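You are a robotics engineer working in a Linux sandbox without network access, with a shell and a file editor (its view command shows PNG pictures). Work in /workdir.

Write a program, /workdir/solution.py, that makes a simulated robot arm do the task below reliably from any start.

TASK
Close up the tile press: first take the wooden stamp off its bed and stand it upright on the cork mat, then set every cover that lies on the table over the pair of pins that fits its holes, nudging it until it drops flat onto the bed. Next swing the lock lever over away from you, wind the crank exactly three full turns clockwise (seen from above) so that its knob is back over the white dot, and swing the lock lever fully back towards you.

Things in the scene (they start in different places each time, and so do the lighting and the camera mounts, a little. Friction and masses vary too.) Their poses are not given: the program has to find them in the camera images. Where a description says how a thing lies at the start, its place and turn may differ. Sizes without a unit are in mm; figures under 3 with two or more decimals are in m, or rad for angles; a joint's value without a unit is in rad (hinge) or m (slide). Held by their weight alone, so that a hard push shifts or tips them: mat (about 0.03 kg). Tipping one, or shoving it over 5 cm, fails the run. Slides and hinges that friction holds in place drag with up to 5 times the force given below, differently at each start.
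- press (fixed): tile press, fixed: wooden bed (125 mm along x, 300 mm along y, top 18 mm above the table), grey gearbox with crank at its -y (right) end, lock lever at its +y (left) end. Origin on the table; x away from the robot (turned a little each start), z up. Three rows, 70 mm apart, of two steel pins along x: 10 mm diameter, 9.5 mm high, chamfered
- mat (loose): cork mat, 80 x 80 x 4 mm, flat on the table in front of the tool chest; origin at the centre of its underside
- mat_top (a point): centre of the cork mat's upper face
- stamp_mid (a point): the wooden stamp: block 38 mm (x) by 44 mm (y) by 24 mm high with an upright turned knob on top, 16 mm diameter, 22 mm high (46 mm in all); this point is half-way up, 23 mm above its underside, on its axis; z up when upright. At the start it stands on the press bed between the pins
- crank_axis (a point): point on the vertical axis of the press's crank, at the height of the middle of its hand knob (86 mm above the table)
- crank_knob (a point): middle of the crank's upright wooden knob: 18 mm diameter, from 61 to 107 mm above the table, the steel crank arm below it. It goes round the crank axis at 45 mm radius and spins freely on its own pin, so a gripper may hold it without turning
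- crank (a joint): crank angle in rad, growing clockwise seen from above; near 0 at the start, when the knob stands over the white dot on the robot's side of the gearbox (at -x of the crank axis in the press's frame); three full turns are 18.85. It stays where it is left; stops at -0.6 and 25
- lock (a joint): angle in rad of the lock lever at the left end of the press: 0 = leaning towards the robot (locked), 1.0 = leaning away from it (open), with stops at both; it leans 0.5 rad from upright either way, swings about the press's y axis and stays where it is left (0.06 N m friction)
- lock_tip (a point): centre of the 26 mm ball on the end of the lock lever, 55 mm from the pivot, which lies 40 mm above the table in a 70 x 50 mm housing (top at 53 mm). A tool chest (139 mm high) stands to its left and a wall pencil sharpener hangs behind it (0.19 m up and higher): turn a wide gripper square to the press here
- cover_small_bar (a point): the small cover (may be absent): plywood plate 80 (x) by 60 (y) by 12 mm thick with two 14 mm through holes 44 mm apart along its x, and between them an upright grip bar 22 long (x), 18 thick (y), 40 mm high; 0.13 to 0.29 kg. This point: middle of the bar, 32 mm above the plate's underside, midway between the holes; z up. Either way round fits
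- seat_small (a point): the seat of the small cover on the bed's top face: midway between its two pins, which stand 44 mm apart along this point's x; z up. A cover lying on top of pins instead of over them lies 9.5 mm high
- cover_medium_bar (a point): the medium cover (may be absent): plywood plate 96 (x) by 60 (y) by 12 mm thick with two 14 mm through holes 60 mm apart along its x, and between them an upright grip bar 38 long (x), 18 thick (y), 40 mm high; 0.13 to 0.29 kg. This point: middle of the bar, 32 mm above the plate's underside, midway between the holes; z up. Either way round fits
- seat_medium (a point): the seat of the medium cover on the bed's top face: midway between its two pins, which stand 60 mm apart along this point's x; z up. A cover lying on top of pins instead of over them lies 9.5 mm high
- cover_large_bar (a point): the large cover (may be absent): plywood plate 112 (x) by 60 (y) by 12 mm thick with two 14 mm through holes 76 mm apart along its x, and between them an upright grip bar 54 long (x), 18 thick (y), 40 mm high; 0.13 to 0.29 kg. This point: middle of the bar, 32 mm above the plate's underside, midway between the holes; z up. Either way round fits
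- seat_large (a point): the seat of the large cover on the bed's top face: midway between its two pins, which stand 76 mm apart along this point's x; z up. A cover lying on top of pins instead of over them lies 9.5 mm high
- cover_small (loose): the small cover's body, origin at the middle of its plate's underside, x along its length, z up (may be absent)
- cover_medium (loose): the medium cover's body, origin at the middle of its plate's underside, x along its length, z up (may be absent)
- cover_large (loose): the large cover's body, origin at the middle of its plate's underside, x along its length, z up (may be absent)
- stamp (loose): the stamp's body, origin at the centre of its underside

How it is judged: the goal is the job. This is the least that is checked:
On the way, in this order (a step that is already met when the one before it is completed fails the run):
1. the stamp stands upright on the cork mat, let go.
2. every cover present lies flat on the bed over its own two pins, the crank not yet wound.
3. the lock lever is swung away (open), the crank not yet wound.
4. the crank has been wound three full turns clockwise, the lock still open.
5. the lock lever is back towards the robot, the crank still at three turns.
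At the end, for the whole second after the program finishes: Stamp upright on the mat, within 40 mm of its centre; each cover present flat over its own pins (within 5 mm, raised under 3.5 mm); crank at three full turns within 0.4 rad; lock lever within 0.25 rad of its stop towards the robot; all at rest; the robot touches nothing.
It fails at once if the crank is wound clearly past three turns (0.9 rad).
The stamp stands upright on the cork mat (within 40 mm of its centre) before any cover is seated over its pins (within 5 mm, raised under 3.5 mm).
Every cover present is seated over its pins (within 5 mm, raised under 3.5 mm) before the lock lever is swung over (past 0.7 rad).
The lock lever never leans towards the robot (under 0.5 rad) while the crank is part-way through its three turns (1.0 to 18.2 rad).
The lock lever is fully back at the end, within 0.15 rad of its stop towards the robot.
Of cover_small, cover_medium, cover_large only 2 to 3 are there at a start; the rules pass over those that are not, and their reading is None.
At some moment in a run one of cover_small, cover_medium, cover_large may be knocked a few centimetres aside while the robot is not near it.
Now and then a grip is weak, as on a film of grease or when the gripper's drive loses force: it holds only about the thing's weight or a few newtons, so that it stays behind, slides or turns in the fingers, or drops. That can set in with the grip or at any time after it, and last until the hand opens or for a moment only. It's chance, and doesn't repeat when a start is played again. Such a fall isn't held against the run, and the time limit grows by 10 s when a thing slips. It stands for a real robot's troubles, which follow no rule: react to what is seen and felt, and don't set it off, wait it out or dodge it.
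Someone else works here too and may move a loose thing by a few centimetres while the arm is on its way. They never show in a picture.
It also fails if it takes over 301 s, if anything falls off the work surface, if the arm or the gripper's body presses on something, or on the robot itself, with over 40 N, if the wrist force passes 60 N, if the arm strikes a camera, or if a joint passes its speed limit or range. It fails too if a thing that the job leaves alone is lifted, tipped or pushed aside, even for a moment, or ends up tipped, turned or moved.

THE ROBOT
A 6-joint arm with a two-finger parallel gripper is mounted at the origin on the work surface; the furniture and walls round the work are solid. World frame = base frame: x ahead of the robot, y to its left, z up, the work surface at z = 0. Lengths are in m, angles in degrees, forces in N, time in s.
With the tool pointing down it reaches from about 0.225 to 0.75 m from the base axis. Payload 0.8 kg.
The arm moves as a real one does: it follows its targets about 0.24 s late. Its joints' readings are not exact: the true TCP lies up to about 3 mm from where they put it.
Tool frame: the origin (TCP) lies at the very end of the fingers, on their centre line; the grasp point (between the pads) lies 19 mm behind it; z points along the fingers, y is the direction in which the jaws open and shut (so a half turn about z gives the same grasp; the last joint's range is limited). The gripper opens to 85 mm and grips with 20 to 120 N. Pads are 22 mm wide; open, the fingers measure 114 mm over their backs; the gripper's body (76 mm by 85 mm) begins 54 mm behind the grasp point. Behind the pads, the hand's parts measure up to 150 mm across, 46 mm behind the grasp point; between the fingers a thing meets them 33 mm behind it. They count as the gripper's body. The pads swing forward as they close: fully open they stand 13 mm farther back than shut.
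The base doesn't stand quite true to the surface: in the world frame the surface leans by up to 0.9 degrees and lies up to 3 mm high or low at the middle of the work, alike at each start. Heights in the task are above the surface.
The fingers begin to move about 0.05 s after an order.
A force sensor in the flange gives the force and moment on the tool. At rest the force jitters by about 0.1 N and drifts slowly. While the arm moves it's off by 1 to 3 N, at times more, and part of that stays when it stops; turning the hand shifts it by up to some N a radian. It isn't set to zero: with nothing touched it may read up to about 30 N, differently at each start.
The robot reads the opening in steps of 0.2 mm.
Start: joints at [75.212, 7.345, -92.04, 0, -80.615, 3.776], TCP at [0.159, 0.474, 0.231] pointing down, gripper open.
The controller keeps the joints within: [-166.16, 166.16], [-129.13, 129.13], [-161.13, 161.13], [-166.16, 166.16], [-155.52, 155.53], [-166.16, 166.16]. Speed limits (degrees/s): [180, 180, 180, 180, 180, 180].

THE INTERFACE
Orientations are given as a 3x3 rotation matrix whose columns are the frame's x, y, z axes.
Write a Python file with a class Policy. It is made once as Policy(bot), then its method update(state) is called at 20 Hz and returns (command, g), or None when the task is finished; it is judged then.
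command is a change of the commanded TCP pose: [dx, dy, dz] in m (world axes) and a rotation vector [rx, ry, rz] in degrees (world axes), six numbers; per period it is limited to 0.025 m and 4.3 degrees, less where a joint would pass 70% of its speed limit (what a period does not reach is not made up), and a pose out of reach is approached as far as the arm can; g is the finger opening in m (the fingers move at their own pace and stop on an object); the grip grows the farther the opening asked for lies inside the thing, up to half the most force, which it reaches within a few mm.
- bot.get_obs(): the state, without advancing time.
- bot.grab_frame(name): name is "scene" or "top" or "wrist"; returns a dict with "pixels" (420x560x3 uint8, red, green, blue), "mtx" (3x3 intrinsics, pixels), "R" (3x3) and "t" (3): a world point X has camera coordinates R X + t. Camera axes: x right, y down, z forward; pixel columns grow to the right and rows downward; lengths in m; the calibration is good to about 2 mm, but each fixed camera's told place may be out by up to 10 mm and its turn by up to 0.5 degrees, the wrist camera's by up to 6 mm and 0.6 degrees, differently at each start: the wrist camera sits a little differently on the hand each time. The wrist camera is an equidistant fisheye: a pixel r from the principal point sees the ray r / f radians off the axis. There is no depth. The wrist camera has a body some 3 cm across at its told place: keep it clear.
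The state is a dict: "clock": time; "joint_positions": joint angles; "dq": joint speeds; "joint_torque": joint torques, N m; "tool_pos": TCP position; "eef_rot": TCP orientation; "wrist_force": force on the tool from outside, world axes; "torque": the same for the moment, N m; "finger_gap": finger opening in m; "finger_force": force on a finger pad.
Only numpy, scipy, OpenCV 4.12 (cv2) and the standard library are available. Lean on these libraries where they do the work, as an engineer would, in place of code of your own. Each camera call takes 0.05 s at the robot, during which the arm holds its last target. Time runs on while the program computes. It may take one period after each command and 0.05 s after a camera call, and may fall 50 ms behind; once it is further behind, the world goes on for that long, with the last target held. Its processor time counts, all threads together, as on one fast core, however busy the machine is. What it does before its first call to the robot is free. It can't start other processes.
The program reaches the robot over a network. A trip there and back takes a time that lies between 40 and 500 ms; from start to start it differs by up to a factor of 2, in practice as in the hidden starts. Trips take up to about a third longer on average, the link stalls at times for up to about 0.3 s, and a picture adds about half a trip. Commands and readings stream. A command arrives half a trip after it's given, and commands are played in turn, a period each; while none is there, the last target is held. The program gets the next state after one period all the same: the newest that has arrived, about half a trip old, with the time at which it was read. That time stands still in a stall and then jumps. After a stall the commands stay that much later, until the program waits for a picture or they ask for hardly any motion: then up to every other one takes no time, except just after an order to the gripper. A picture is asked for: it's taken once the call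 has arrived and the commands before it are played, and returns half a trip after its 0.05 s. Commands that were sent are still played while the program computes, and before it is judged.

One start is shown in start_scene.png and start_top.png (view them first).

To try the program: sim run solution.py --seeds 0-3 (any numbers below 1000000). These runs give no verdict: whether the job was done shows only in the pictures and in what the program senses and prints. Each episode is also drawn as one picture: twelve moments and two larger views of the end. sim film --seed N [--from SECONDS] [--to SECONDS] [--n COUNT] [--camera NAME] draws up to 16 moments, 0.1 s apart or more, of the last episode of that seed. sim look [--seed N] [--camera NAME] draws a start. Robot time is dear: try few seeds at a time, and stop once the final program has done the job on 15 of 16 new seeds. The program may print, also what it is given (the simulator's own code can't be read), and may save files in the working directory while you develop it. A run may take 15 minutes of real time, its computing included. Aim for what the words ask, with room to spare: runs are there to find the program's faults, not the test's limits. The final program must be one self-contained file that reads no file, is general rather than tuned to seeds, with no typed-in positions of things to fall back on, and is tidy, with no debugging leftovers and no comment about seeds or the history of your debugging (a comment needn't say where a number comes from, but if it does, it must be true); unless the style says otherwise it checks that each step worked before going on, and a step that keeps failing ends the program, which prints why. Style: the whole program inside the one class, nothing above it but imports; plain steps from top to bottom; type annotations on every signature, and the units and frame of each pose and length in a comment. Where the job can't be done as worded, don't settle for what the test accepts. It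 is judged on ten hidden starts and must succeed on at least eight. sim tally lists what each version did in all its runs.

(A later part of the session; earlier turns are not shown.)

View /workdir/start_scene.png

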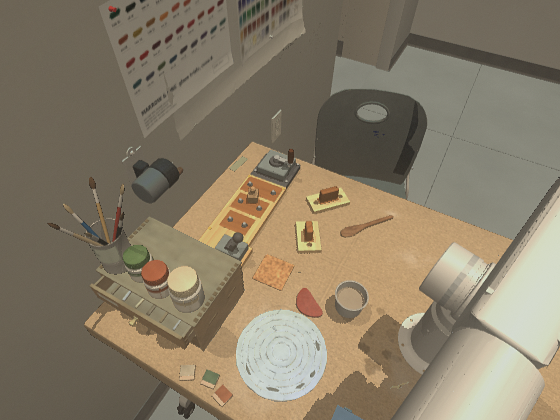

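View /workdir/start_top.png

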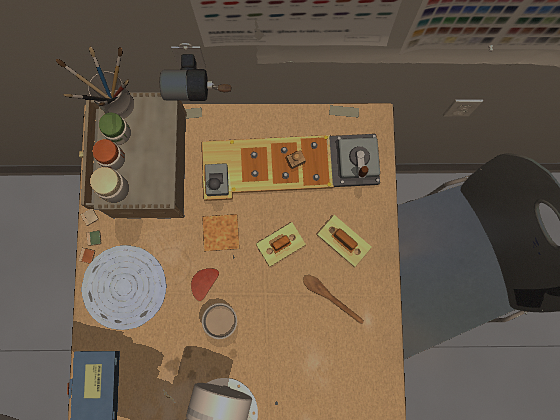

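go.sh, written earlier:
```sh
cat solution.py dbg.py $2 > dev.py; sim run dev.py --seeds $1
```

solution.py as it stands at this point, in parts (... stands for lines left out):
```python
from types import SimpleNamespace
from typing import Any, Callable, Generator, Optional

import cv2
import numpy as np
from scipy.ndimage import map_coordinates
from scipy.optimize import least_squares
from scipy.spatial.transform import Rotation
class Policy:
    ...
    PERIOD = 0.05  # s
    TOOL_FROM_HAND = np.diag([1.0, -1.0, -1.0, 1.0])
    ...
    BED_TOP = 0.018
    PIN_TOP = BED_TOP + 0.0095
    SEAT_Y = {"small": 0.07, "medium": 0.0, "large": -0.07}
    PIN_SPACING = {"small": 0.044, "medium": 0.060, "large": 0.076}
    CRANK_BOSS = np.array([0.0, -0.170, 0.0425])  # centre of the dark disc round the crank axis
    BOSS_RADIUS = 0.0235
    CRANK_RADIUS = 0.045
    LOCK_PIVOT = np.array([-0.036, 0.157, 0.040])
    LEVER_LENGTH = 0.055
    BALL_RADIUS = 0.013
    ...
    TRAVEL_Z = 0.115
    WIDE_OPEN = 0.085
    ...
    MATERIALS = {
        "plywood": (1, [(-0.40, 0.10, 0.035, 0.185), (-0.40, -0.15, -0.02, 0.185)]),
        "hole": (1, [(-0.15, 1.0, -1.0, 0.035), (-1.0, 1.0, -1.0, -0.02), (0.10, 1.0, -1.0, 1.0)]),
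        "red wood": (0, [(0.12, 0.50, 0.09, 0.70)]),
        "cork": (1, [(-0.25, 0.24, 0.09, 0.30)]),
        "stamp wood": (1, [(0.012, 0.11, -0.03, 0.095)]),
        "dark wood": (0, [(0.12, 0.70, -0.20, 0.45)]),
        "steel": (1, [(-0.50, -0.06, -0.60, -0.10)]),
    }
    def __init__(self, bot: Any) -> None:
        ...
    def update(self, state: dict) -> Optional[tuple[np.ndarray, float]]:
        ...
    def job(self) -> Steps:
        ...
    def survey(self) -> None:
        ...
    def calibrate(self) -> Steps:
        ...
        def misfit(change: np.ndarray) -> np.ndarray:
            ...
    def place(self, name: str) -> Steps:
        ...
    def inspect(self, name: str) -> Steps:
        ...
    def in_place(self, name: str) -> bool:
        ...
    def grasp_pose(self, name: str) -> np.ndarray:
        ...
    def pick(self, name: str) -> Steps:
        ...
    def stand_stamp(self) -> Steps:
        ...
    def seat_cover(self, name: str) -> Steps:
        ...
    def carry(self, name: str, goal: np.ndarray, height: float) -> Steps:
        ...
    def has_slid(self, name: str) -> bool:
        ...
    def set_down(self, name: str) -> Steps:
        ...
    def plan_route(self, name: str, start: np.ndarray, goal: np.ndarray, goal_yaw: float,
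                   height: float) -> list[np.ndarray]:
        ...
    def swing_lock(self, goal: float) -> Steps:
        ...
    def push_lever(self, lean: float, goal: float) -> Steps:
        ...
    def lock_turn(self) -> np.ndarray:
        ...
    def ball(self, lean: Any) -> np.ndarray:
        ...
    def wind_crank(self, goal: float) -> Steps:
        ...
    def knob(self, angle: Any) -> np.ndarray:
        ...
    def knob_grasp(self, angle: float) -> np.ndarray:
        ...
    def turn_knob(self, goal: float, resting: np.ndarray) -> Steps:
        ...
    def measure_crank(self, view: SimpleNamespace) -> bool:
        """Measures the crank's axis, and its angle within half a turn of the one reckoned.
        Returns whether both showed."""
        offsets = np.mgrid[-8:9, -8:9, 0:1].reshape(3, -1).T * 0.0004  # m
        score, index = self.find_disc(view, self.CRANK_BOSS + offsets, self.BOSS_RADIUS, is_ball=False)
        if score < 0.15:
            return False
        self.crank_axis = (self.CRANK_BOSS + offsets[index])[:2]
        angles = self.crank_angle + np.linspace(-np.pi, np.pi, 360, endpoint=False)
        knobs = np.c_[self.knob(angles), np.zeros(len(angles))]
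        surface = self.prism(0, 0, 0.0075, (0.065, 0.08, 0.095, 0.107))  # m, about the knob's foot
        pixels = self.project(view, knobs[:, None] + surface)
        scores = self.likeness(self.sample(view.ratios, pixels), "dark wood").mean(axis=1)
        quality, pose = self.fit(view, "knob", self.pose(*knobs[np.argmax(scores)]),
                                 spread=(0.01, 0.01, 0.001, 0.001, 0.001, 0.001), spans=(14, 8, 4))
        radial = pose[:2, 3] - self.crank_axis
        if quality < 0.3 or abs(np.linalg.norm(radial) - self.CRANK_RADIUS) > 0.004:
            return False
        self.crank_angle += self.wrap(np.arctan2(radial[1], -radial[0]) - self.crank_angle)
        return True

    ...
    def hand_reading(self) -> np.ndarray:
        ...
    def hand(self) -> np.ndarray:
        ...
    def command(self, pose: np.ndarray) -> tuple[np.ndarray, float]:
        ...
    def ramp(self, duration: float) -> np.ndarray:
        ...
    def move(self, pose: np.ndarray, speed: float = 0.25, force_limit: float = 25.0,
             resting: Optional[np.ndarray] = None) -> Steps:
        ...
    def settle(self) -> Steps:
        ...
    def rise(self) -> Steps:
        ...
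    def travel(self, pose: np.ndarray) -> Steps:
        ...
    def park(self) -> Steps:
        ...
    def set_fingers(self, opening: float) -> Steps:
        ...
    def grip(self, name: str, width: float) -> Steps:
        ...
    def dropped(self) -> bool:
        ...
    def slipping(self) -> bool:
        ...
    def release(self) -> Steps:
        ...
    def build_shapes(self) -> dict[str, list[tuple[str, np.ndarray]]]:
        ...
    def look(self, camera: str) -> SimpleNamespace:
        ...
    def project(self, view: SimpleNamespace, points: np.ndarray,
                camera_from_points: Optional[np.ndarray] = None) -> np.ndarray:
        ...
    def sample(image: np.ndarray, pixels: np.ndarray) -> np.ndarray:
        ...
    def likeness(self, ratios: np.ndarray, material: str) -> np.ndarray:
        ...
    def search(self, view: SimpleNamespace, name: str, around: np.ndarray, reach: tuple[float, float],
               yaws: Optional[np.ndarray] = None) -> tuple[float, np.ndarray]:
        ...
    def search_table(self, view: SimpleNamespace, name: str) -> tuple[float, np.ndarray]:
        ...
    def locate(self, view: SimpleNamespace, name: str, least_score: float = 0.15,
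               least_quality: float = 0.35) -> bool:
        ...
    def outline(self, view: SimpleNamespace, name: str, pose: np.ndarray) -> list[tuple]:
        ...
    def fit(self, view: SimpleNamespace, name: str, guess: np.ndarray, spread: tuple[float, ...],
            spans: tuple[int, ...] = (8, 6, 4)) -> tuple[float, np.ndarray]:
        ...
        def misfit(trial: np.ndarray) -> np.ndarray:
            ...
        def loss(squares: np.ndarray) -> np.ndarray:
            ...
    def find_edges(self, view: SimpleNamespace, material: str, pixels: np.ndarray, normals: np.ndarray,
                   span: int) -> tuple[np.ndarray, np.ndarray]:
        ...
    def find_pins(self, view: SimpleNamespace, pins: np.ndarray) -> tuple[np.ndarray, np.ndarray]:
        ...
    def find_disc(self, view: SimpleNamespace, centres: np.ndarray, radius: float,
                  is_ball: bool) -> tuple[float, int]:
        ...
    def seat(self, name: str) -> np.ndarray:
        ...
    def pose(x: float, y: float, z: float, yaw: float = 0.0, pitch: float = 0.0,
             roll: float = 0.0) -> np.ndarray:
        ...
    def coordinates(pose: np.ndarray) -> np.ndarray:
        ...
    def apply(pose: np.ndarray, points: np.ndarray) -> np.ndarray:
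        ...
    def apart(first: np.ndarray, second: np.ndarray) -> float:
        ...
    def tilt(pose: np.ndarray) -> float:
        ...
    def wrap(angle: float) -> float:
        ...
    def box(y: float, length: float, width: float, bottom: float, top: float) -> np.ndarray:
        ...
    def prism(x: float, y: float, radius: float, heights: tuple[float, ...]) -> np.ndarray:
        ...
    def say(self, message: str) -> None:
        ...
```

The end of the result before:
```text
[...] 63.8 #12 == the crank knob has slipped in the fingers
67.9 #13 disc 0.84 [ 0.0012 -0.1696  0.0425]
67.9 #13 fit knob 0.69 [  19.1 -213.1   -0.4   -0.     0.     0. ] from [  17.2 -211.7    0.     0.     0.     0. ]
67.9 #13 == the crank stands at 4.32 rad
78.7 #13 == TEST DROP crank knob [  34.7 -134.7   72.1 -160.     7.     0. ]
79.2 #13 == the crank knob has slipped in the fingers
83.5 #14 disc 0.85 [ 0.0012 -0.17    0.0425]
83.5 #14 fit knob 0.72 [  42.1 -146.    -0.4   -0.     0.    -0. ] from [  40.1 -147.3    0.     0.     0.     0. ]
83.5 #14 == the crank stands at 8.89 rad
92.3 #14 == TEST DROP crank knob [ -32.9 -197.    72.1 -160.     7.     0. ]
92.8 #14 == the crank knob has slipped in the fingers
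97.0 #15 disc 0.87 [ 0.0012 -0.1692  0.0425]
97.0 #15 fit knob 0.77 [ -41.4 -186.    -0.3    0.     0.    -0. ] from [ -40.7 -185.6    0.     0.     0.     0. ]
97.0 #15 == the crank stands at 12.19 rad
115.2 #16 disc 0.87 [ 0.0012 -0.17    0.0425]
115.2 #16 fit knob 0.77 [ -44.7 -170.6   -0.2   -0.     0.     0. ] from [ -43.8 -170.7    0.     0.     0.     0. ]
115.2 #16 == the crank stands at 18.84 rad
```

```bash
cd /workdir; sed -i 's/from typing import Any, Callable, Generator, Optional/from typing import Any, Generator, Optional/; s/self.CRANK_RADIUS) > 0.004/self.CRANK_RADIUS) > 0.006/' solution.py; sed -n 1,470p solution.py; awk 'length>110{print FILENAME": "FNR": "length}' solution.py
```

```bash
cd /workdir; sh go.sh 30-33
```

```text
from types import SimpleNamespace
from typing import Any, Generator, Optional

import cv2
import numpy as np
from scipy.ndimage import map_coordinates
from scipy.optimize import least_squares
from scipy.spatial.transform import Rotation


class Policy:
    """Closes up the tile press: stamp, covers, lock open, three crank turns, lock shut.

    Lengths are in m, angles in rad, forces in N and times in s unless a comment says otherwise.
    A pose is a 4x4 matrix; `a_from_b` takes b coordinates to a coordinates.
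    Press frame: origin on the table under the middle of the six pins, x away from the robot,
        y towards the lock, z the table's normal. Poses and points are in it unless noted.
    Hand frame: the tool frame turned half about x, so z points up, the jaws move along y and
        the wrist camera sits on the +x side.
    Body frame of a loose thing: origin at the middle of its underside, z up.
    """

    # A stretch of motion: yields one (command, finger opening) a period and returns its result.
    Steps = Generator[tuple[np.ndarray, float], None, Any]

    PERIOD = 0.05  # s
    TOOL_FROM_HAND = np.diag([1.0, -1.0, -1.0, 1.0])

    # The press's own dimensions: m, press frame.
    BED_TOP = 0.018
    PIN_TOP = BED_TOP + 0.0095
    SEAT_Y = {"small": 0.07, "medium": 0.0, "large": -0.07}
    PIN_SPACING = {"small": 0.044, "medium": 0.060, "large": 0.076}
    CRANK_BOSS = np.array([0.0, -0.170, 0.0425])  # centre of the dark disc round the crank axis
    BOSS_RADIUS = 0.0235
    CRANK_RADIUS = 0.045
    LOCK_PIVOT = np.array([-0.036, 0.157, 0.040])
    LEVER_LENGTH = 0.055
    BALL_RADIUS = 0.013

    # Heights of the TCP above the table and finger openings: m.
    TRAVEL_Z = 0.115
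    WIDE_OPEN = 0.085

    # Colours as log(R/G) and log(G/B) less the table's, which shadows hardly change. For each
    # material: the ratio in which its edges show best, and boxes (R/G from, to, G/B from, to).
    MATERIALS = {
        "plywood": (1, [(-0.40, 0.10, 0.035, 0.185), (-0.40, -0.15, -0.02, 0.185)]),
        "hole": (1, [(-0.15, 1.0, -1.0, 0.035), (-1.0, 1.0, -1.0, -0.02), (0.10, 1.0, -1.0, 1.0)]),
        "red wood": (0, [(0.12, 0.50, 0.09, 0.70)]),
        "cork": (1, [(-0.25, 0.24, 0.09, 0.30)]),
        "stamp wood": (1, [(0.012, 0.11, -0.03, 0.095)]),
        "dark wood": (0, [(0.12, 0.70, -0.20, 0.45)]),
        "steel": (1, [(-0.50, -0.06, -0.60, -0.10)]),
    }

    def __init__(self, bot: Any) -> None:
        self.bot = bot
        self.state = bot.get_obs()
        self.opening = self.WIDE_OPEN  # m, commanded
        self.held_width = 0.0  # m, width of the thing in the fingers, 0 when they are empty
        self.world_from_press = np.eye(4)  # in the arm's own reckoning
        self.top_world_from_press = np.eye(4)  # in the top camera's reckoning
        self.wrist_from_told = np.eye(4)  # corrects the wrist camera's told pose
        self.world_from_hand = self.hand_reading()  # the commanded pose
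        self.table_colour: dict[str, np.ndarray] = {}  # by camera
        self.shapes = self.build_shapes()
        self.poses: dict[str, np.ndarray] = {}  # loose things as last seen, press frame
        self.covers: list[str] = []  # those present
        self.felt_down: set[str] = set()  # things the arm has felt reach the mat or the bed
        self.crank_axis = self.CRANK_BOSS[:2].copy()  # m, press frame
        self.crank_angle = 0.0  # rad, clockwise from the white dot, whole turns included
        self.steps = self.job()

    def update(self, state: dict) -> Optional[tuple[np.ndarray, float]]:
        self.state = state
        try:
            return next(self.steps, None)
        except RuntimeError as reason:
            print(f"Giving up: {reason}")
            return None

    # ------------------------------------------------------------------ the job

    def job(self) -> Steps:
        self.survey()
        yield from self.calibrate()
        yield from self.place("stamp")
        for cover in self.covers:
            yield from self.place(cover)
        for name in reversed(["stamp", *self.covers[:-1]]):  # in case any was moved meanwhile
            yield from self.place(name)
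        yield from self.swing_lock(0.5)
        yield from self.wind_crank(6 * np.pi)
        yield from self.swing_lock(-0.5)
        self.say("the press is closed up")

    def survey(self) -> None:
        """Finds the press and the loose things roughly, in the top camera's picture."""
        reach_middle = self.pose(0.48, 0.0, 0.0)  # m, world frame
        score, press = self.search(self.look("top"), "press", reach_middle, (0.2, 0.35),
                                   np.radians(np.arange(-20, 21, 2.0)))
        if score < 0.3:
            raise RuntimeError("the press is not in the top camera's picture")
        self.world_from_press = self.top_world_from_press = press
        view = self.look("top")
        found = {name: self.search_table(view, name) for name in ("mat", *self.SEAT_Y)}
        found["stamp"] = self.search(view, "stamp", self.pose(0, 0, self.BED_TOP), (0.05, 0.1))
        # A cover also resembles the other sizes, so the best match claims each place first.
        for score, name in sorted(((found[name][0], name) for name in found), reverse=True):
            pose = found[name][1]
            if score > 0.35 and all(self.apart(pose, other) > 0.04 for other in self.poses.values()):
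                self.poses[name] = pose
        self.covers = [name for name in self.SEAT_Y if name in self.poses]
        if len(self.covers) < 2 or "stamp" not in self.poses or "mat" not in self.poses:
            raise RuntimeError(f"things are missing: only {sorted(self.poses)} were found")
        self.say(f"found the press, the stamp, the mat and the covers {self.covers}")

    def calibrate(self) -> Steps:
        """Fits the press's pose and the wrist camera's mount to several views of the pins."""
        pins = np.array([[side * self.PIN_SPACING[name] / 2, y, self.BED_TOP]
                         for name, y in self.SEAT_Y.items() for side in (-1, 1)])  # m, press frame
        # Hand poses: m, press frame; yaw, pitch, roll in degrees. Turning the hand reveals the
        # camera's sideways offset, leaning it the offset along the fingers.
        stations = [(-0.05, -0.04, 0.15, 60, 0, 0), (-0.06, 0.0, 0.13, 0, 0, 0),
                    (-0.07, 0.0, 0.13, 0, -22, 0), (-0.03, 0.0, 0.13, -90, 18, 0),
                    (-0.03, 0.04, 0.13, -90, -14, 15), (-0.01, 0.01, 0.13, -135, 0, 0)]
        sightings = []  # (view, pins seen, their pixels)
        clear_of_chest = self.hand()
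        clear_of_chest[:2, 3] = (-0.22, 0.1)  # m, press frame
        yield from self.move(clear_of_chest, speed=0.35)
        for x, y, z, *angles in stations:
            yield from self.move(self.pose(x, y, z, *np.radians(angles)))
            yield from self.settle()
            view = self.look("wrist")
            if not sightings:
                _, shift = self.search(view, "press", np.eye(4), (0.04, 0.04),
                                       np.radians([-2.0, 0.0, 2.0]))
            seen, pixels = self.find_pins(view, self.apply(shift, pins))
            sightings.append((view, pins[seen], pixels))

        def misfit(change: np.ndarray) -> np.ndarray:
            """Pixel errors for a change of the mount (first six) and of the press (last six)."""
            mount, press = self.pose(*change[:6]), shift @ self.pose(*change[6:])
            errors = [self.project(view, points, mount @ view.camera_from_press @ press) - pixels
                      for view, points, pixels in sightings]
            return np.concatenate([np.vstack(errors).ravel(), 0.3 * change[:6] / 0.005])

        fit = least_squares(misfit, np.zeros(12), loss="soft_l1", f_scale=0.5, x_scale=0.01)
        count, error = sum(len(points) for _, points, _ in sightings), np.median(np.abs(fit.fun))
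        if count < 14 or error > 1.0:
            raise RuntimeError(f"calibration failed: {count} pins seen, {error:.1f} px off")
        self.wrist_from_told = self.pose(*fit.x[:6])
        self.world_from_press = self.world_from_press @ shift @ self.pose(*fit.x[6:])
        self.say(f"calibrated on {count} pin sightings, {error:.2f} px off")

    def place(self, name: str) -> Steps:
        """Takes the stamp to the mat or a cover to its seat, until it is seen to be there."""
        for _ in range(7):
            yield from self.inspect(name)
            if self.in_place(name):
                self.say(f"{name}: in place")
                return
            if (yield from self.pick(name)):
                yield from (self.stand_stamp() if name == "stamp" else self.seat_cover(name))
            yield from self.release()
        raise RuntimeError(f"{name}: still not in place after several tries")

    # ------------------------------------------------------------------ stamp and covers

    def inspect(self, name: str) -> Steps:
        """Hovers over a thing and measures its pose, and those of its neighbours in view."""
        for _ in range(3):
            hover = self.grasp_pose(name)
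            hover[2, 3] = self.TRAVEL_Z
            yield from self.travel(hover)
            view = self.look("wrist")
            if self.locate(view, name):
                for other in self.poses:
                    if other != name and (other == "mat" or not self.in_place(other)):
                        self.locate(view, other, least_score=0.55, least_quality=0.75)
                return
            self.say(f"{name}: not where it was, searching the table")
            yield from self.park()
            score, pose = self.search_table(self.look("top"), name)
            if score > 0.2:
                self.poses[name] = pose
        raise RuntimeError(f"{name}: not to be found standing upright anywhere")

    def in_place(self, name: str) -> bool:
        """Whether a thing was both felt to land where it belongs and last seen there."""
        pose = self.poses[name]
        if name == "stamp":
            looks_right = self.apart(pose, self.poses["mat"]) < 0.02 and self.tilt(pose) < 0.2
        else:
            looks_right = (self.apart(pose, self.seat(name)) < 0.004 and self.tilt(pose) < 0.07
                           and pose[2, 3] < self.BED_TOP + 0.0035)
        return looks_right and name in self.felt_down

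    def grasp_pose(self, name: str) -> np.ndarray:
        """The hand pose (press frame) that holds the stamp's knob or a cover's bar."""
        pose = self.poses[name]
        if name == "stamp":
            # This heading keeps the hand's wide side off the chest and the lock at the mat.
            yaw = np.radians(-135) - np.arctan2(pose[1, 0], pose[0, 0])
            return pose @ self.pose(0, 0, 0.027, yaw)  # m, body frame
        if pose[0, 0] < 0:
            pose = pose @ self.pose(0, 0, 0, np.pi)
        # Leaning back keeps the wrist camera away from the wall behind the press.
        return pose @ self.pose(0.002, 0, 0.019, pitch=np.radians(-8))  # m, body frame

    def pick(self, name: str) -> Steps:
        """Grips a thing after a last look from just above it. Returns whether it is held."""
        self.felt_down.discard(name)
        before = self.grasp_pose(name)
        yield from self.move(before @ self.pose(0, 0, 0.04), speed=0.12)  # m, hand frame
        yield from self.settle()
        seen = self.locate(self.look("wrist"), name)
        grasp = self.grasp_pose(name)
        if not seen or self.apart(grasp, before) > 0.01 or grasp[:3, 0] @ before[:3, 0] < 0.97:
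            self.say(f"{name}: has moved")
            return False
        yield from self.set_fingers(0.038)
        yield from self.move(grasp @ self.pose(0, 0, 0.036))  # m, hand frame
        if not (yield from self.move(grasp, speed=0.04, force_limit=10.0)):
            self.say(f"{name}: the fingers met something on the way down")
            return False
        yield from self.settle()
        return (yield from self.grip(name, 0.016 if name == "stamp" else 0.018))

    def stand_stamp(self) -> Steps:
        """Carries the gripped stamp to the mat and lowers it until it stands."""
        hand_from_stamp = yield from self.carry("stamp", self.poses["mat"], height=0.042)
        if hand_from_stamp is None:
            return
        self.locate(self.look("wrist"), "mat", least_score=0.05)
        target = self.hand()
        target[:2, 3] += self.poses["mat"][:2, 3] - self.poses["stamp"][:2, 3]
        yield from self.move(target, speed=0.08)
        standing = target[2, 3] - (target @ hand_from_stamp)[2, 3] + 0.004  # m, TCP height
        target[2, 3] = standing + 0.005
        if (yield from self.move(target, speed=0.015, force_limit=6.0)):
            yield from self.settle()
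            target[2, 3] = standing - 0.006
            yield from self.move(target, speed=0.005, force_limit=2.5)
        self.poses["stamp"] = self.hand() @ hand_from_stamp
        if not self.dropped() and self.poses["stamp"][2, 3] < 0.015:
            self.felt_down.add("stamp")

    def seat_cover(self, name: str) -> Steps:
        """Carries the gripped cover over its pins and lowers it, nudging it if it rests on them."""
        seat = self.seat(name)
        hand_from_cover = yield from self.carry(name, seat, height=0.046)
        if hand_from_cover is None:
            return
        seated = seat @ np.linalg.inv(hand_from_cover)  # hand pose
        for dx, dy in ((0, 0), (0.003, 0), (-0.003, 0), (0, 0.003), (0, -0.003)):  # m, nudges
            over_pins = self.pose(dx, dy, 0.012) @ seated
            if not (yield from self.move(over_pins, speed=0.012, force_limit=8.0)):
                break
            yield from self.settle()
            if (yield from self.move(self.pose(dx, dy, 0.004) @ seated, speed=0.005, force_limit=6.0)):
                yield from self.move(self.pose(dx, dy, -0.005) @ seated, speed=0.005, force_limit=5.0)
            yield from self.settle()
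            self.poses[name] = self.hand() @ hand_from_cover
            if self.slipping():
                break
            if self.poses[name][2, 3] < self.BED_TOP + 0.004:
                self.felt_down.add(name)
                break
            self.say(f"{name}: rests on the pins, nudging it")
            yield from self.move(self.pose(0, 0, 0.003) @ self.hand())

    def carry(self, name: str, goal: np.ndarray, height: float) -> Steps:
        """Lifts the gripped thing and takes it over `goal`, its underside `height` (m) above
        the table, so that a fall is a short one. Returns its pose in the hand frame, or None
        if it has slipped or met something."""
        start = self.poses[name]
        if name != "stamp" and start[0, 0] < 0:
            start = start @ self.pose(0, 0, 0, np.pi)
        hand_from_body = np.linalg.inv(self.hand()) @ start
        goal_yaw = np.arctan2(start[1, 0], start[0, 0]) if name == "stamp" else 0.0
        for waypoint in self.plan_route(name, start, goal, goal_yaw, height):
            arrived = yield from self.move(waypoint @ np.linalg.inv(hand_from_body), speed=0.07,
                                           force_limit=15.0)
            self.poses[name] = self.hand_reading() @ hand_from_body  # where it would have fallen
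            yield from self.settle()
            if self.dropped():
                self.say(f"{name}: slipped out of the fingers")
                return None
            self.poses[name] = self.hand() @ hand_from_body
            if self.has_slid(name) or not arrived:
                self.say(f"{name}: is slipping or has met something, setting it down")
                yield from self.set_down(name)
                return None
            hand_from_body = np.linalg.inv(self.hand()) @ self.poses[name]
        return hand_from_body

    def has_slid(self, name: str) -> bool:
        """Looks whether the held thing still sits as it was gripped, and updates its pose."""
        view = self.look("wrist")
        pads = self.pose(0, 0, 0.038)  # m, body frame
        slips = [self.pose(0, 0, -sag) for sag in (0.0, 0.009, 0.017, 0.025)]  # m
        slips += [pads @ self.pose(0, 0, 0, pitch=pitch) @ np.linalg.inv(pads) for pitch in (-0.2, 0.2)]
        fits = [self.fit(view, name, self.poses[name] @ slip, (0.004, 0.002, 0.001, 0.01, 0.005, 0.003))
                for slip in slips]
        best = int(np.argmax([quality + 0.15 * (i == 0) for i, (quality, _) in enumerate(fits)]))
        self.poses[name] = fits[best][1]
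        return best != 0 or fits[0][0] < 0.25

    def set_down(self, name: str) -> Steps:
        """Lowers the held thing onto whatever is under it."""
        self.held_width = 0.0
        lowered = self.pose(0, 0, -self.poses[name][2, 3] - 0.003) @ self.hand()
        yield from self.move(lowered, speed=0.01, force_limit=3.0)

    def plan_route(self, name: str, start: np.ndarray, goal: np.ndarray, goal_yaw: float,
                   height: float) -> list[np.ndarray]:
        """Level body poses (press frame) from over `start` to over `goal` by way of one via
        point: round everything that stands up if there is room, else over it."""
        # Obstacles as discs: x, y, radius, top (m, press frame). The ball's and the knob's
        # radii leave room for the hand.
        discs = [(-0.058, 0.157, 0.04, 0.108), (-0.045, -0.17, 0.04, 0.107)]
        discs += [(x, 0.157, 0.027, 0.053) for x in (-0.045, -0.015)]
        discs += [(x, -0.14, 0.018, 0.045) for x in (-0.035, -0.012, 0.012, 0.035)]
        for other, pose in self.poses.items():
            if other == "stamp" != name:
                discs.append((*pose[:2, 3], 0.029, pose[2, 3] + 0.046))
            elif other in self.covers and other != name:
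                for along in np.array([-1, 0, 1]) * (self.PIN_SPACING[other] - 0.04) / 2:
                    discs.append((*(pose[:2, 3] + along * pose[:2, 0]), 0.012, pose[2, 3] + 0.052))
        discs = np.array(discs)
        half_size = self.shapes[name][0][1][:, :2].max(axis=0)  # m, body frame
        first = np.array([*start[:2, 3], np.arctan2(start[1, 0], start[0, 0])])  # x, y, yaw
        last = np.array([*goal[:2, 3], goal_yaw])
        low, high = np.minimum(first, last), np.maximum(first, last)
        vias = np.stack(np.meshgrid(np.linspace(low[0], high[0], 8),
                                    np.linspace(low[1] - 0.03, high[1] + 0.03, 11),
                                    np.linspace(first[2], last[2], 3)), axis=-1).reshape(-1, 3)
        paths = np.concatenate([np.linspace(first, vias, 14), np.linspace(vias, last, 14)])
        offset = (discs[:, 0] + 1j * discs[:, 1] - (paths[..., :1] + 1j * paths[..., 1:2])) \
            * np.exp(-1j * paths[..., 2:])  # discs in the body frame, as complex numbers
        room = np.hypot(np.maximum(np.abs(offset.real) - half_size[0], 0),
                        np.maximum(np.abs(offset.imag) - half_size[1], 0)) - discs[:, 2]
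        # Whatever is already this near at either end only counts if the route comes nearer.
        in_way = room < np.minimum(0.01, np.minimum(room[0], room[-1]) - 0.002)
        heights = np.where(in_way, discs[:, 3] + 0.015, 0.0).max(axis=(0, 2)).clip(height)
        lengths = np.linalg.norm(np.diff(paths[..., :2], axis=0), axis=-1).sum(axis=0)
        # Other people's things stand on the robot's side of the work: do not swing out there.
        rear = paths[..., 0] - np.abs(np.stack([np.cos(paths[..., 2]), np.sin(paths[..., 2])], -1)) @ half_size
        swing = rear[0] - rear.min(axis=0)  # m
        best = np.argmin(10 * heights + lengths + 3 * swing - room.min(axis=-1).clip(0, 0.03).mean(axis=0))
        z = max(heights[best], start[2, 3] + 0.01)  # m
        return [self.pose(x, y, z, yaw) for x, y, yaw in (first, vias[best], last)]

    # ------------------------------------------------------------------ lock and crank

    def swing_lock(self, goal: float) -> Steps:
        """Swings the lever to the stop at `goal` (rad from upright, positive away from the
        robot), until it is seen to be there."""
        leans = np.linspace(-0.6, 0.6, 121)  # rad
        for attempt in range(5):
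            x, y = self.LOCK_PIVOT[:2] + (-0.01, 0.005 - 0.005 * attempt)  # m, press frame
            yield from self.travel(self.pose(x, y, self.TRAVEL_Z + 0.01) @ self.lock_turn())
            score, index = self.find_disc(self.look("wrist"), self.ball(leans), self.BALL_RADIUS, is_ball=True)
            if score < 0.25:
                self.say("the lock lever's ball does not show")
                continue
            self.say(f"the lock lever leans {leans[index]:+.2f} rad")
            if abs(leans[index] - goal) < 0.07:
                return
            yield from self.push_lever(leans[index], goal)
        raise RuntimeError("the lock lever is not seen at its stop after several tries")

    def push_lever(self, lean: float, goal: float) -> Steps:
        """Cages the ball between half-open fingers and pushes it from `lean` to `goal` (rad)."""
        ball_from_hand = self.lock_turn() @ self.pose(0, 0, -0.013)  # m
        back_off = self.pose(0, 0, 0.038)  # m, hand frame
        yield from self.set_fingers(0.036)
        around_ball = self.pose(*self.ball(lean)) @ ball_from_hand
        yield from self.move(around_ball @ back_off)
        yield from self.settle()
        if (yield from self.move(around_ball, speed=0.03, force_limit=10.0)):
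            yield from self.settle()
            # The fingers stand 5 mm off the ball, so the hand has to lead it by as much.
            lead = self.pose(np.sign(goal) * 0.005, 0, 0)
            resting = np.array(self.state["wrist_force"])
            for to, speed in ((0.0, 0.02), (0.8 * goal, 0.02), (1.12 * goal, 0.005)):  # rad, m/s
                if not (yield from self.move(lead @ self.pose(*self.ball(to)) @ ball_from_hand, speed,
                                             force_limit=20.0, resting=resting)):
                    break
            yield from self.settle()
            yield from self.move(np.linalg.inv(lead) @ self.hand(), speed=0.02)
            yield from self.set_fingers(0.046)
        yield from self.move(self.hand() @ back_off)

    def lock_turn(self) -> np.ndarray:
        """The hand's turn at the lock (press frame): its narrow side towards the tool chest,
        leaning away from the pencil sharpener."""
        return self.pose(0, 0, 0, np.radians(-90), roll=np.radians(14))

    def ball(self, lean: Any) -> np.ndarray:
        """Centre(s) of the lever's ball (m, press frame) at `lean` rad from upright."""
        direction = np.stack([np.sin(lean), np.zeros_like(lean), np.cos(lean)], axis=-1)
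        return self.LOCK_PIVOT + self.LEVER_LENGTH * direction

    def wind_crank(self, goal: float) -> Steps:
        """Winds the crank to `goal` (rad), taking a new grip whenever the knob gets away."""
        for attempt in range(8):
            y = self.CRANK_BOSS[1] + 0.07 - 0.015 * (attempt % 2)  # m, puts the camera over the axis
            yield from self.travel(self.pose(-0.01, y, 0.135, np.radians(-90)))
            if not self.measure_crank(self.look("wrist")):
                self.say("the crank's axis or knob does not show")
                continue
            self.say(f"the crank stands at {self.crank_angle:.2f} rad")
            if abs(self.crank_angle - goal) < 0.12:
                return
            grasp = self.knob_grasp(self.crank_angle)
            self.opening = 0.045
            yield from self.move(self.pose(0, 0, 0.055) @ grasp)
            yield from self.settle()
            if (yield from self.move(grasp, speed=0.05, force_limit=10.0)):
                yield from self.settle()
                resting = np.array(self.state["wrist_force"])
                if (yield from self.grip("crank knob", 0.018)):
                    yield from self.turn_knob(goal, resting)
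            yield from self.release()
        raise RuntimeError("the crank is not seen at three turns after several tries")

    def knob(self, angle: Any) -> np.ndarray:
        """x, y of the crank knob (m, press frame) at the crank angle(s) `angle`."""
        return self.crank_axis + self.CRANK_RADIUS * np.stack([-np.cos(angle), np.sin(angle)], axis=-1)

    def knob_grasp(self, angle: float) -> np.ndarray:
        """The hand pose (press frame) on the knob, camera and wrist leaning off the wall."""
        pads = self.pose(*self.knob(angle), 0.089, np.radians(-160), np.radians(7))
        return pads @ self.pose(0, 0, -0.017)  # m, hand frame

    def turn_knob(self, goal: float, resting: np.ndarray) -> Steps:
        """Leads the gripped knob round to `goal`, yielding to any radial force. `resting` is
        the force reading (N, world axes) with nothing touched."""
        start = self.crank_angle
        goal += 0.05 * np.sign(goal - start)  # the arm yields by about this much to the crank's drag
        give = np.zeros(2)  # m, press frame: how far the hand's circle has yielded
        for share in self.ramp(abs(goal - start) / 0.8):
            yield self.command(self.pose(*give, 0) @ self.knob_grasp(start + share * (goal - start)))
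            hand = self.hand_reading()
            radial = hand[:2, 3] - self.knob_grasp(0.0)[:2, 3] + self.knob(0.0) - self.crank_axis
            radial /= np.linalg.norm(radial)
            self.crank_angle += self.wrap(np.arctan2(radial[1], -radial[0]) - self.crank_angle)
            force = self.world_from_press[:3, :3].T @ (self.state["wrist_force"] - resting)
            if self.slipping() or np.linalg.norm(force) > 35.0:
                self.say("the crank knob has slipped in the fingers")
                return
            give += radial * (force[:2] @ radial) * 8e-6  # m per N and period

    def measure_crank(self, view: SimpleNamespace) -> bool:
        """Measures the crank's axis, and its angle within half a turn of the one reckoned.
        Returns whether both showed."""
        offsets = np.mgrid[-8:9, -8:9, 0:1].reshape(3, -1).T * 0.0004  # m
        score, index = self.find_disc(view, self.CRANK_BOSS + offsets, self.BOSS_RADIUS, is_ball=False)
        if score < 0.15:
            return False
        self.crank_axis = (self.CRANK_BOSS + offsets[index])[:2]
        angles = self.crank_angle + np.linspace(-np.pi, np.pi, 360, endpoint=False)
        knobs = np.c_[self.knob(angles), np.zeros(len(angles))]
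        surface = self.prism(0, 0, 0.0075, (0.065, 0.08, 0.095, 0.107))  # m, about the knob's foot
        pixels = self.project(view, knobs[:, None] + surface)
        scores = self.likeness(self.sample(view.ratios, pixels), "dark wood").mean(axis=1)
        quality, pose = self.fit(view, "knob", self.pose(*knobs[np.argmax(scores)]),
solution.py: 350: 111
solution.py: 365: 111
solution.py: 691: 111
solution.py: 713: 115
solution.py: 807: 115
solution.py: 834: 117
```

```text
seed 30: ran (168.15 s, 2.77 s of it while the program computed)
  peaks (forces smoothed over 0.04 s; joint_speed as a share of its limit): {'wrist_N': 27.41, 'joint_speed': 0.62}
  printed:
    tag 16
       0.0 s  found the press, the stamp, the mat and the covers ['small', 'large']
      16.6 s  calibrated on 36 pin sightings, 0.20 px off
      40.9 s  stamp: in place
      68.9 s  small: in place
      94.0 s  large: in place
      96.2 s  small: in place
      99.8 s  stamp: in place
     102.4 s  the lock lever leans -0.41 rad
     114.8 s  the lock lever leans +0.50 rad
     117.3 s  the crank stands at -0.07 rad
     150.7 s  the crank stands at 18.83 rad
     153.3 s  the lock lever leans +0.50 rad
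     166.4 s  the lock lever leans -0.49 rad
     166.4 s  the press is closed up
seed 31: ran (174.82 s, 2.98 s of it while the program computed)
  peaks (forces smoothed over 0.04 s; joint_speed as a share of its limit): {'wrist_N': 32.06, 'joint_speed': 0.52}; upsets: ['mat was moved 18 mm at 7.1 s', 'cover_medium knocked at 30.7 s']
  printed:
    tag 17
       0.0 s  found the press, the stamp, the mat and the covers ['small', 'medium']
      16.0 s  calibrated on 35 pin sightings, 0.15 px off
      22.9 s  stamp: the grip is weak (13 N), taking a new one
      24.2 s  stamp: the grip is weak (28 N), taking a new one
      41.7 s  stamp: in place
      52.2 s  small: is slipping or has met something, setting it down
      78.1 s  small: in place
     103.3 s  medium: in place
     104.8 s  small: in place
     108.1 s  stamp: in place
     110.2 s  the lock lever leans -0.46 rad
     122.7 s  the lock lever leans +0.50 rad
     125.1 s  the crank stands at -0.05 rad
     157.7 s  the crank stands at 18.84 rad
     160.2 s  the lock lever leans +0.50 rad
     173.1 s  the lock lever leans -0.50 rad
     173.1 s  the press is closed up
seed 32: ran (179.77 s, 2.53 s of it while the program computed)
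  peaks (forces smoothed over 0.04 s; joint_speed as a share of its limit): {'wrist_N': 32.85, 'joint_speed': 0.54}; upsets: ['cover_medium knocked at 19.9 s']
  printed:
    tag 14
       0.0 s  found the press, the stamp, the mat and the covers ['small', 'medium']
      16.9 s  calibrated on 36 pin sightings, 0.13 px off
      24.9 s  stamp: is slipping or has met something, setting it down
      51.5 s  stamp: in place
      79.5 s  small: in place
     105.7 s  medium: in place
     107.6 s  small: in place
     111.3 s  stamp: in place
     113.6 s  the lock lever leans -0.42 rad
     126.5 s  the lock lever leans +0.51 rad
     129.2 s  the crank stands at 0.07 rad
     162.1 s  the crank stands at 18.86 rad
     164.7 s  the lock lever leans +0.50 rad
     177.9 s  the lock lever leans -0.49 rad
     177.9 s  the press is closed up
seed 33: ran (161.11 s, 2.48 s of it while the program computed)
  peaks (forces smoothed over 0.04 s; joint_speed as a share of its limit): {'wrist_N': 27.49, 'joint_speed': 0.49}; upsets: ['mat was moved 18 mm at 6.7 s', 'cover_medium knocked at 65.6 s']
  printed:
    tag 15
       0.0 s  found the press, the stamp, the mat and the covers ['medium', 'large']
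      16.0 s  calibrated on 36 pin sightings, 0.14 px off
      38.0 s  stamp: in place
      63.7 s  medium: in place
      88.3 s  large: in place
      89.8 s  medium: in place
      93.5 s  stamp: in place
      95.8 s  the lock lever leans -0.43 rad
     108.0 s  the lock lever leans +0.49 rad
     110.4 s  the crank stands at -0.00 rad
     143.8 s  the crank stands at 18.85 rad
     146.3 s  the lock lever leans +0.49 rad
     159.4 s  the lock lever leans -0.50 rad
     159.4 s  the press is closed up
seed 30 drawn, picture: /workdir/pics/film_18_30.png
seed 31 drawn, picture: /workdir/pics/film_18_31.png
seed 32 drawn, picture: /workdir/pics/film_18_32.png
seed 33 drawn, picture: /workdir/pics/film_18_33.png
4 run
```

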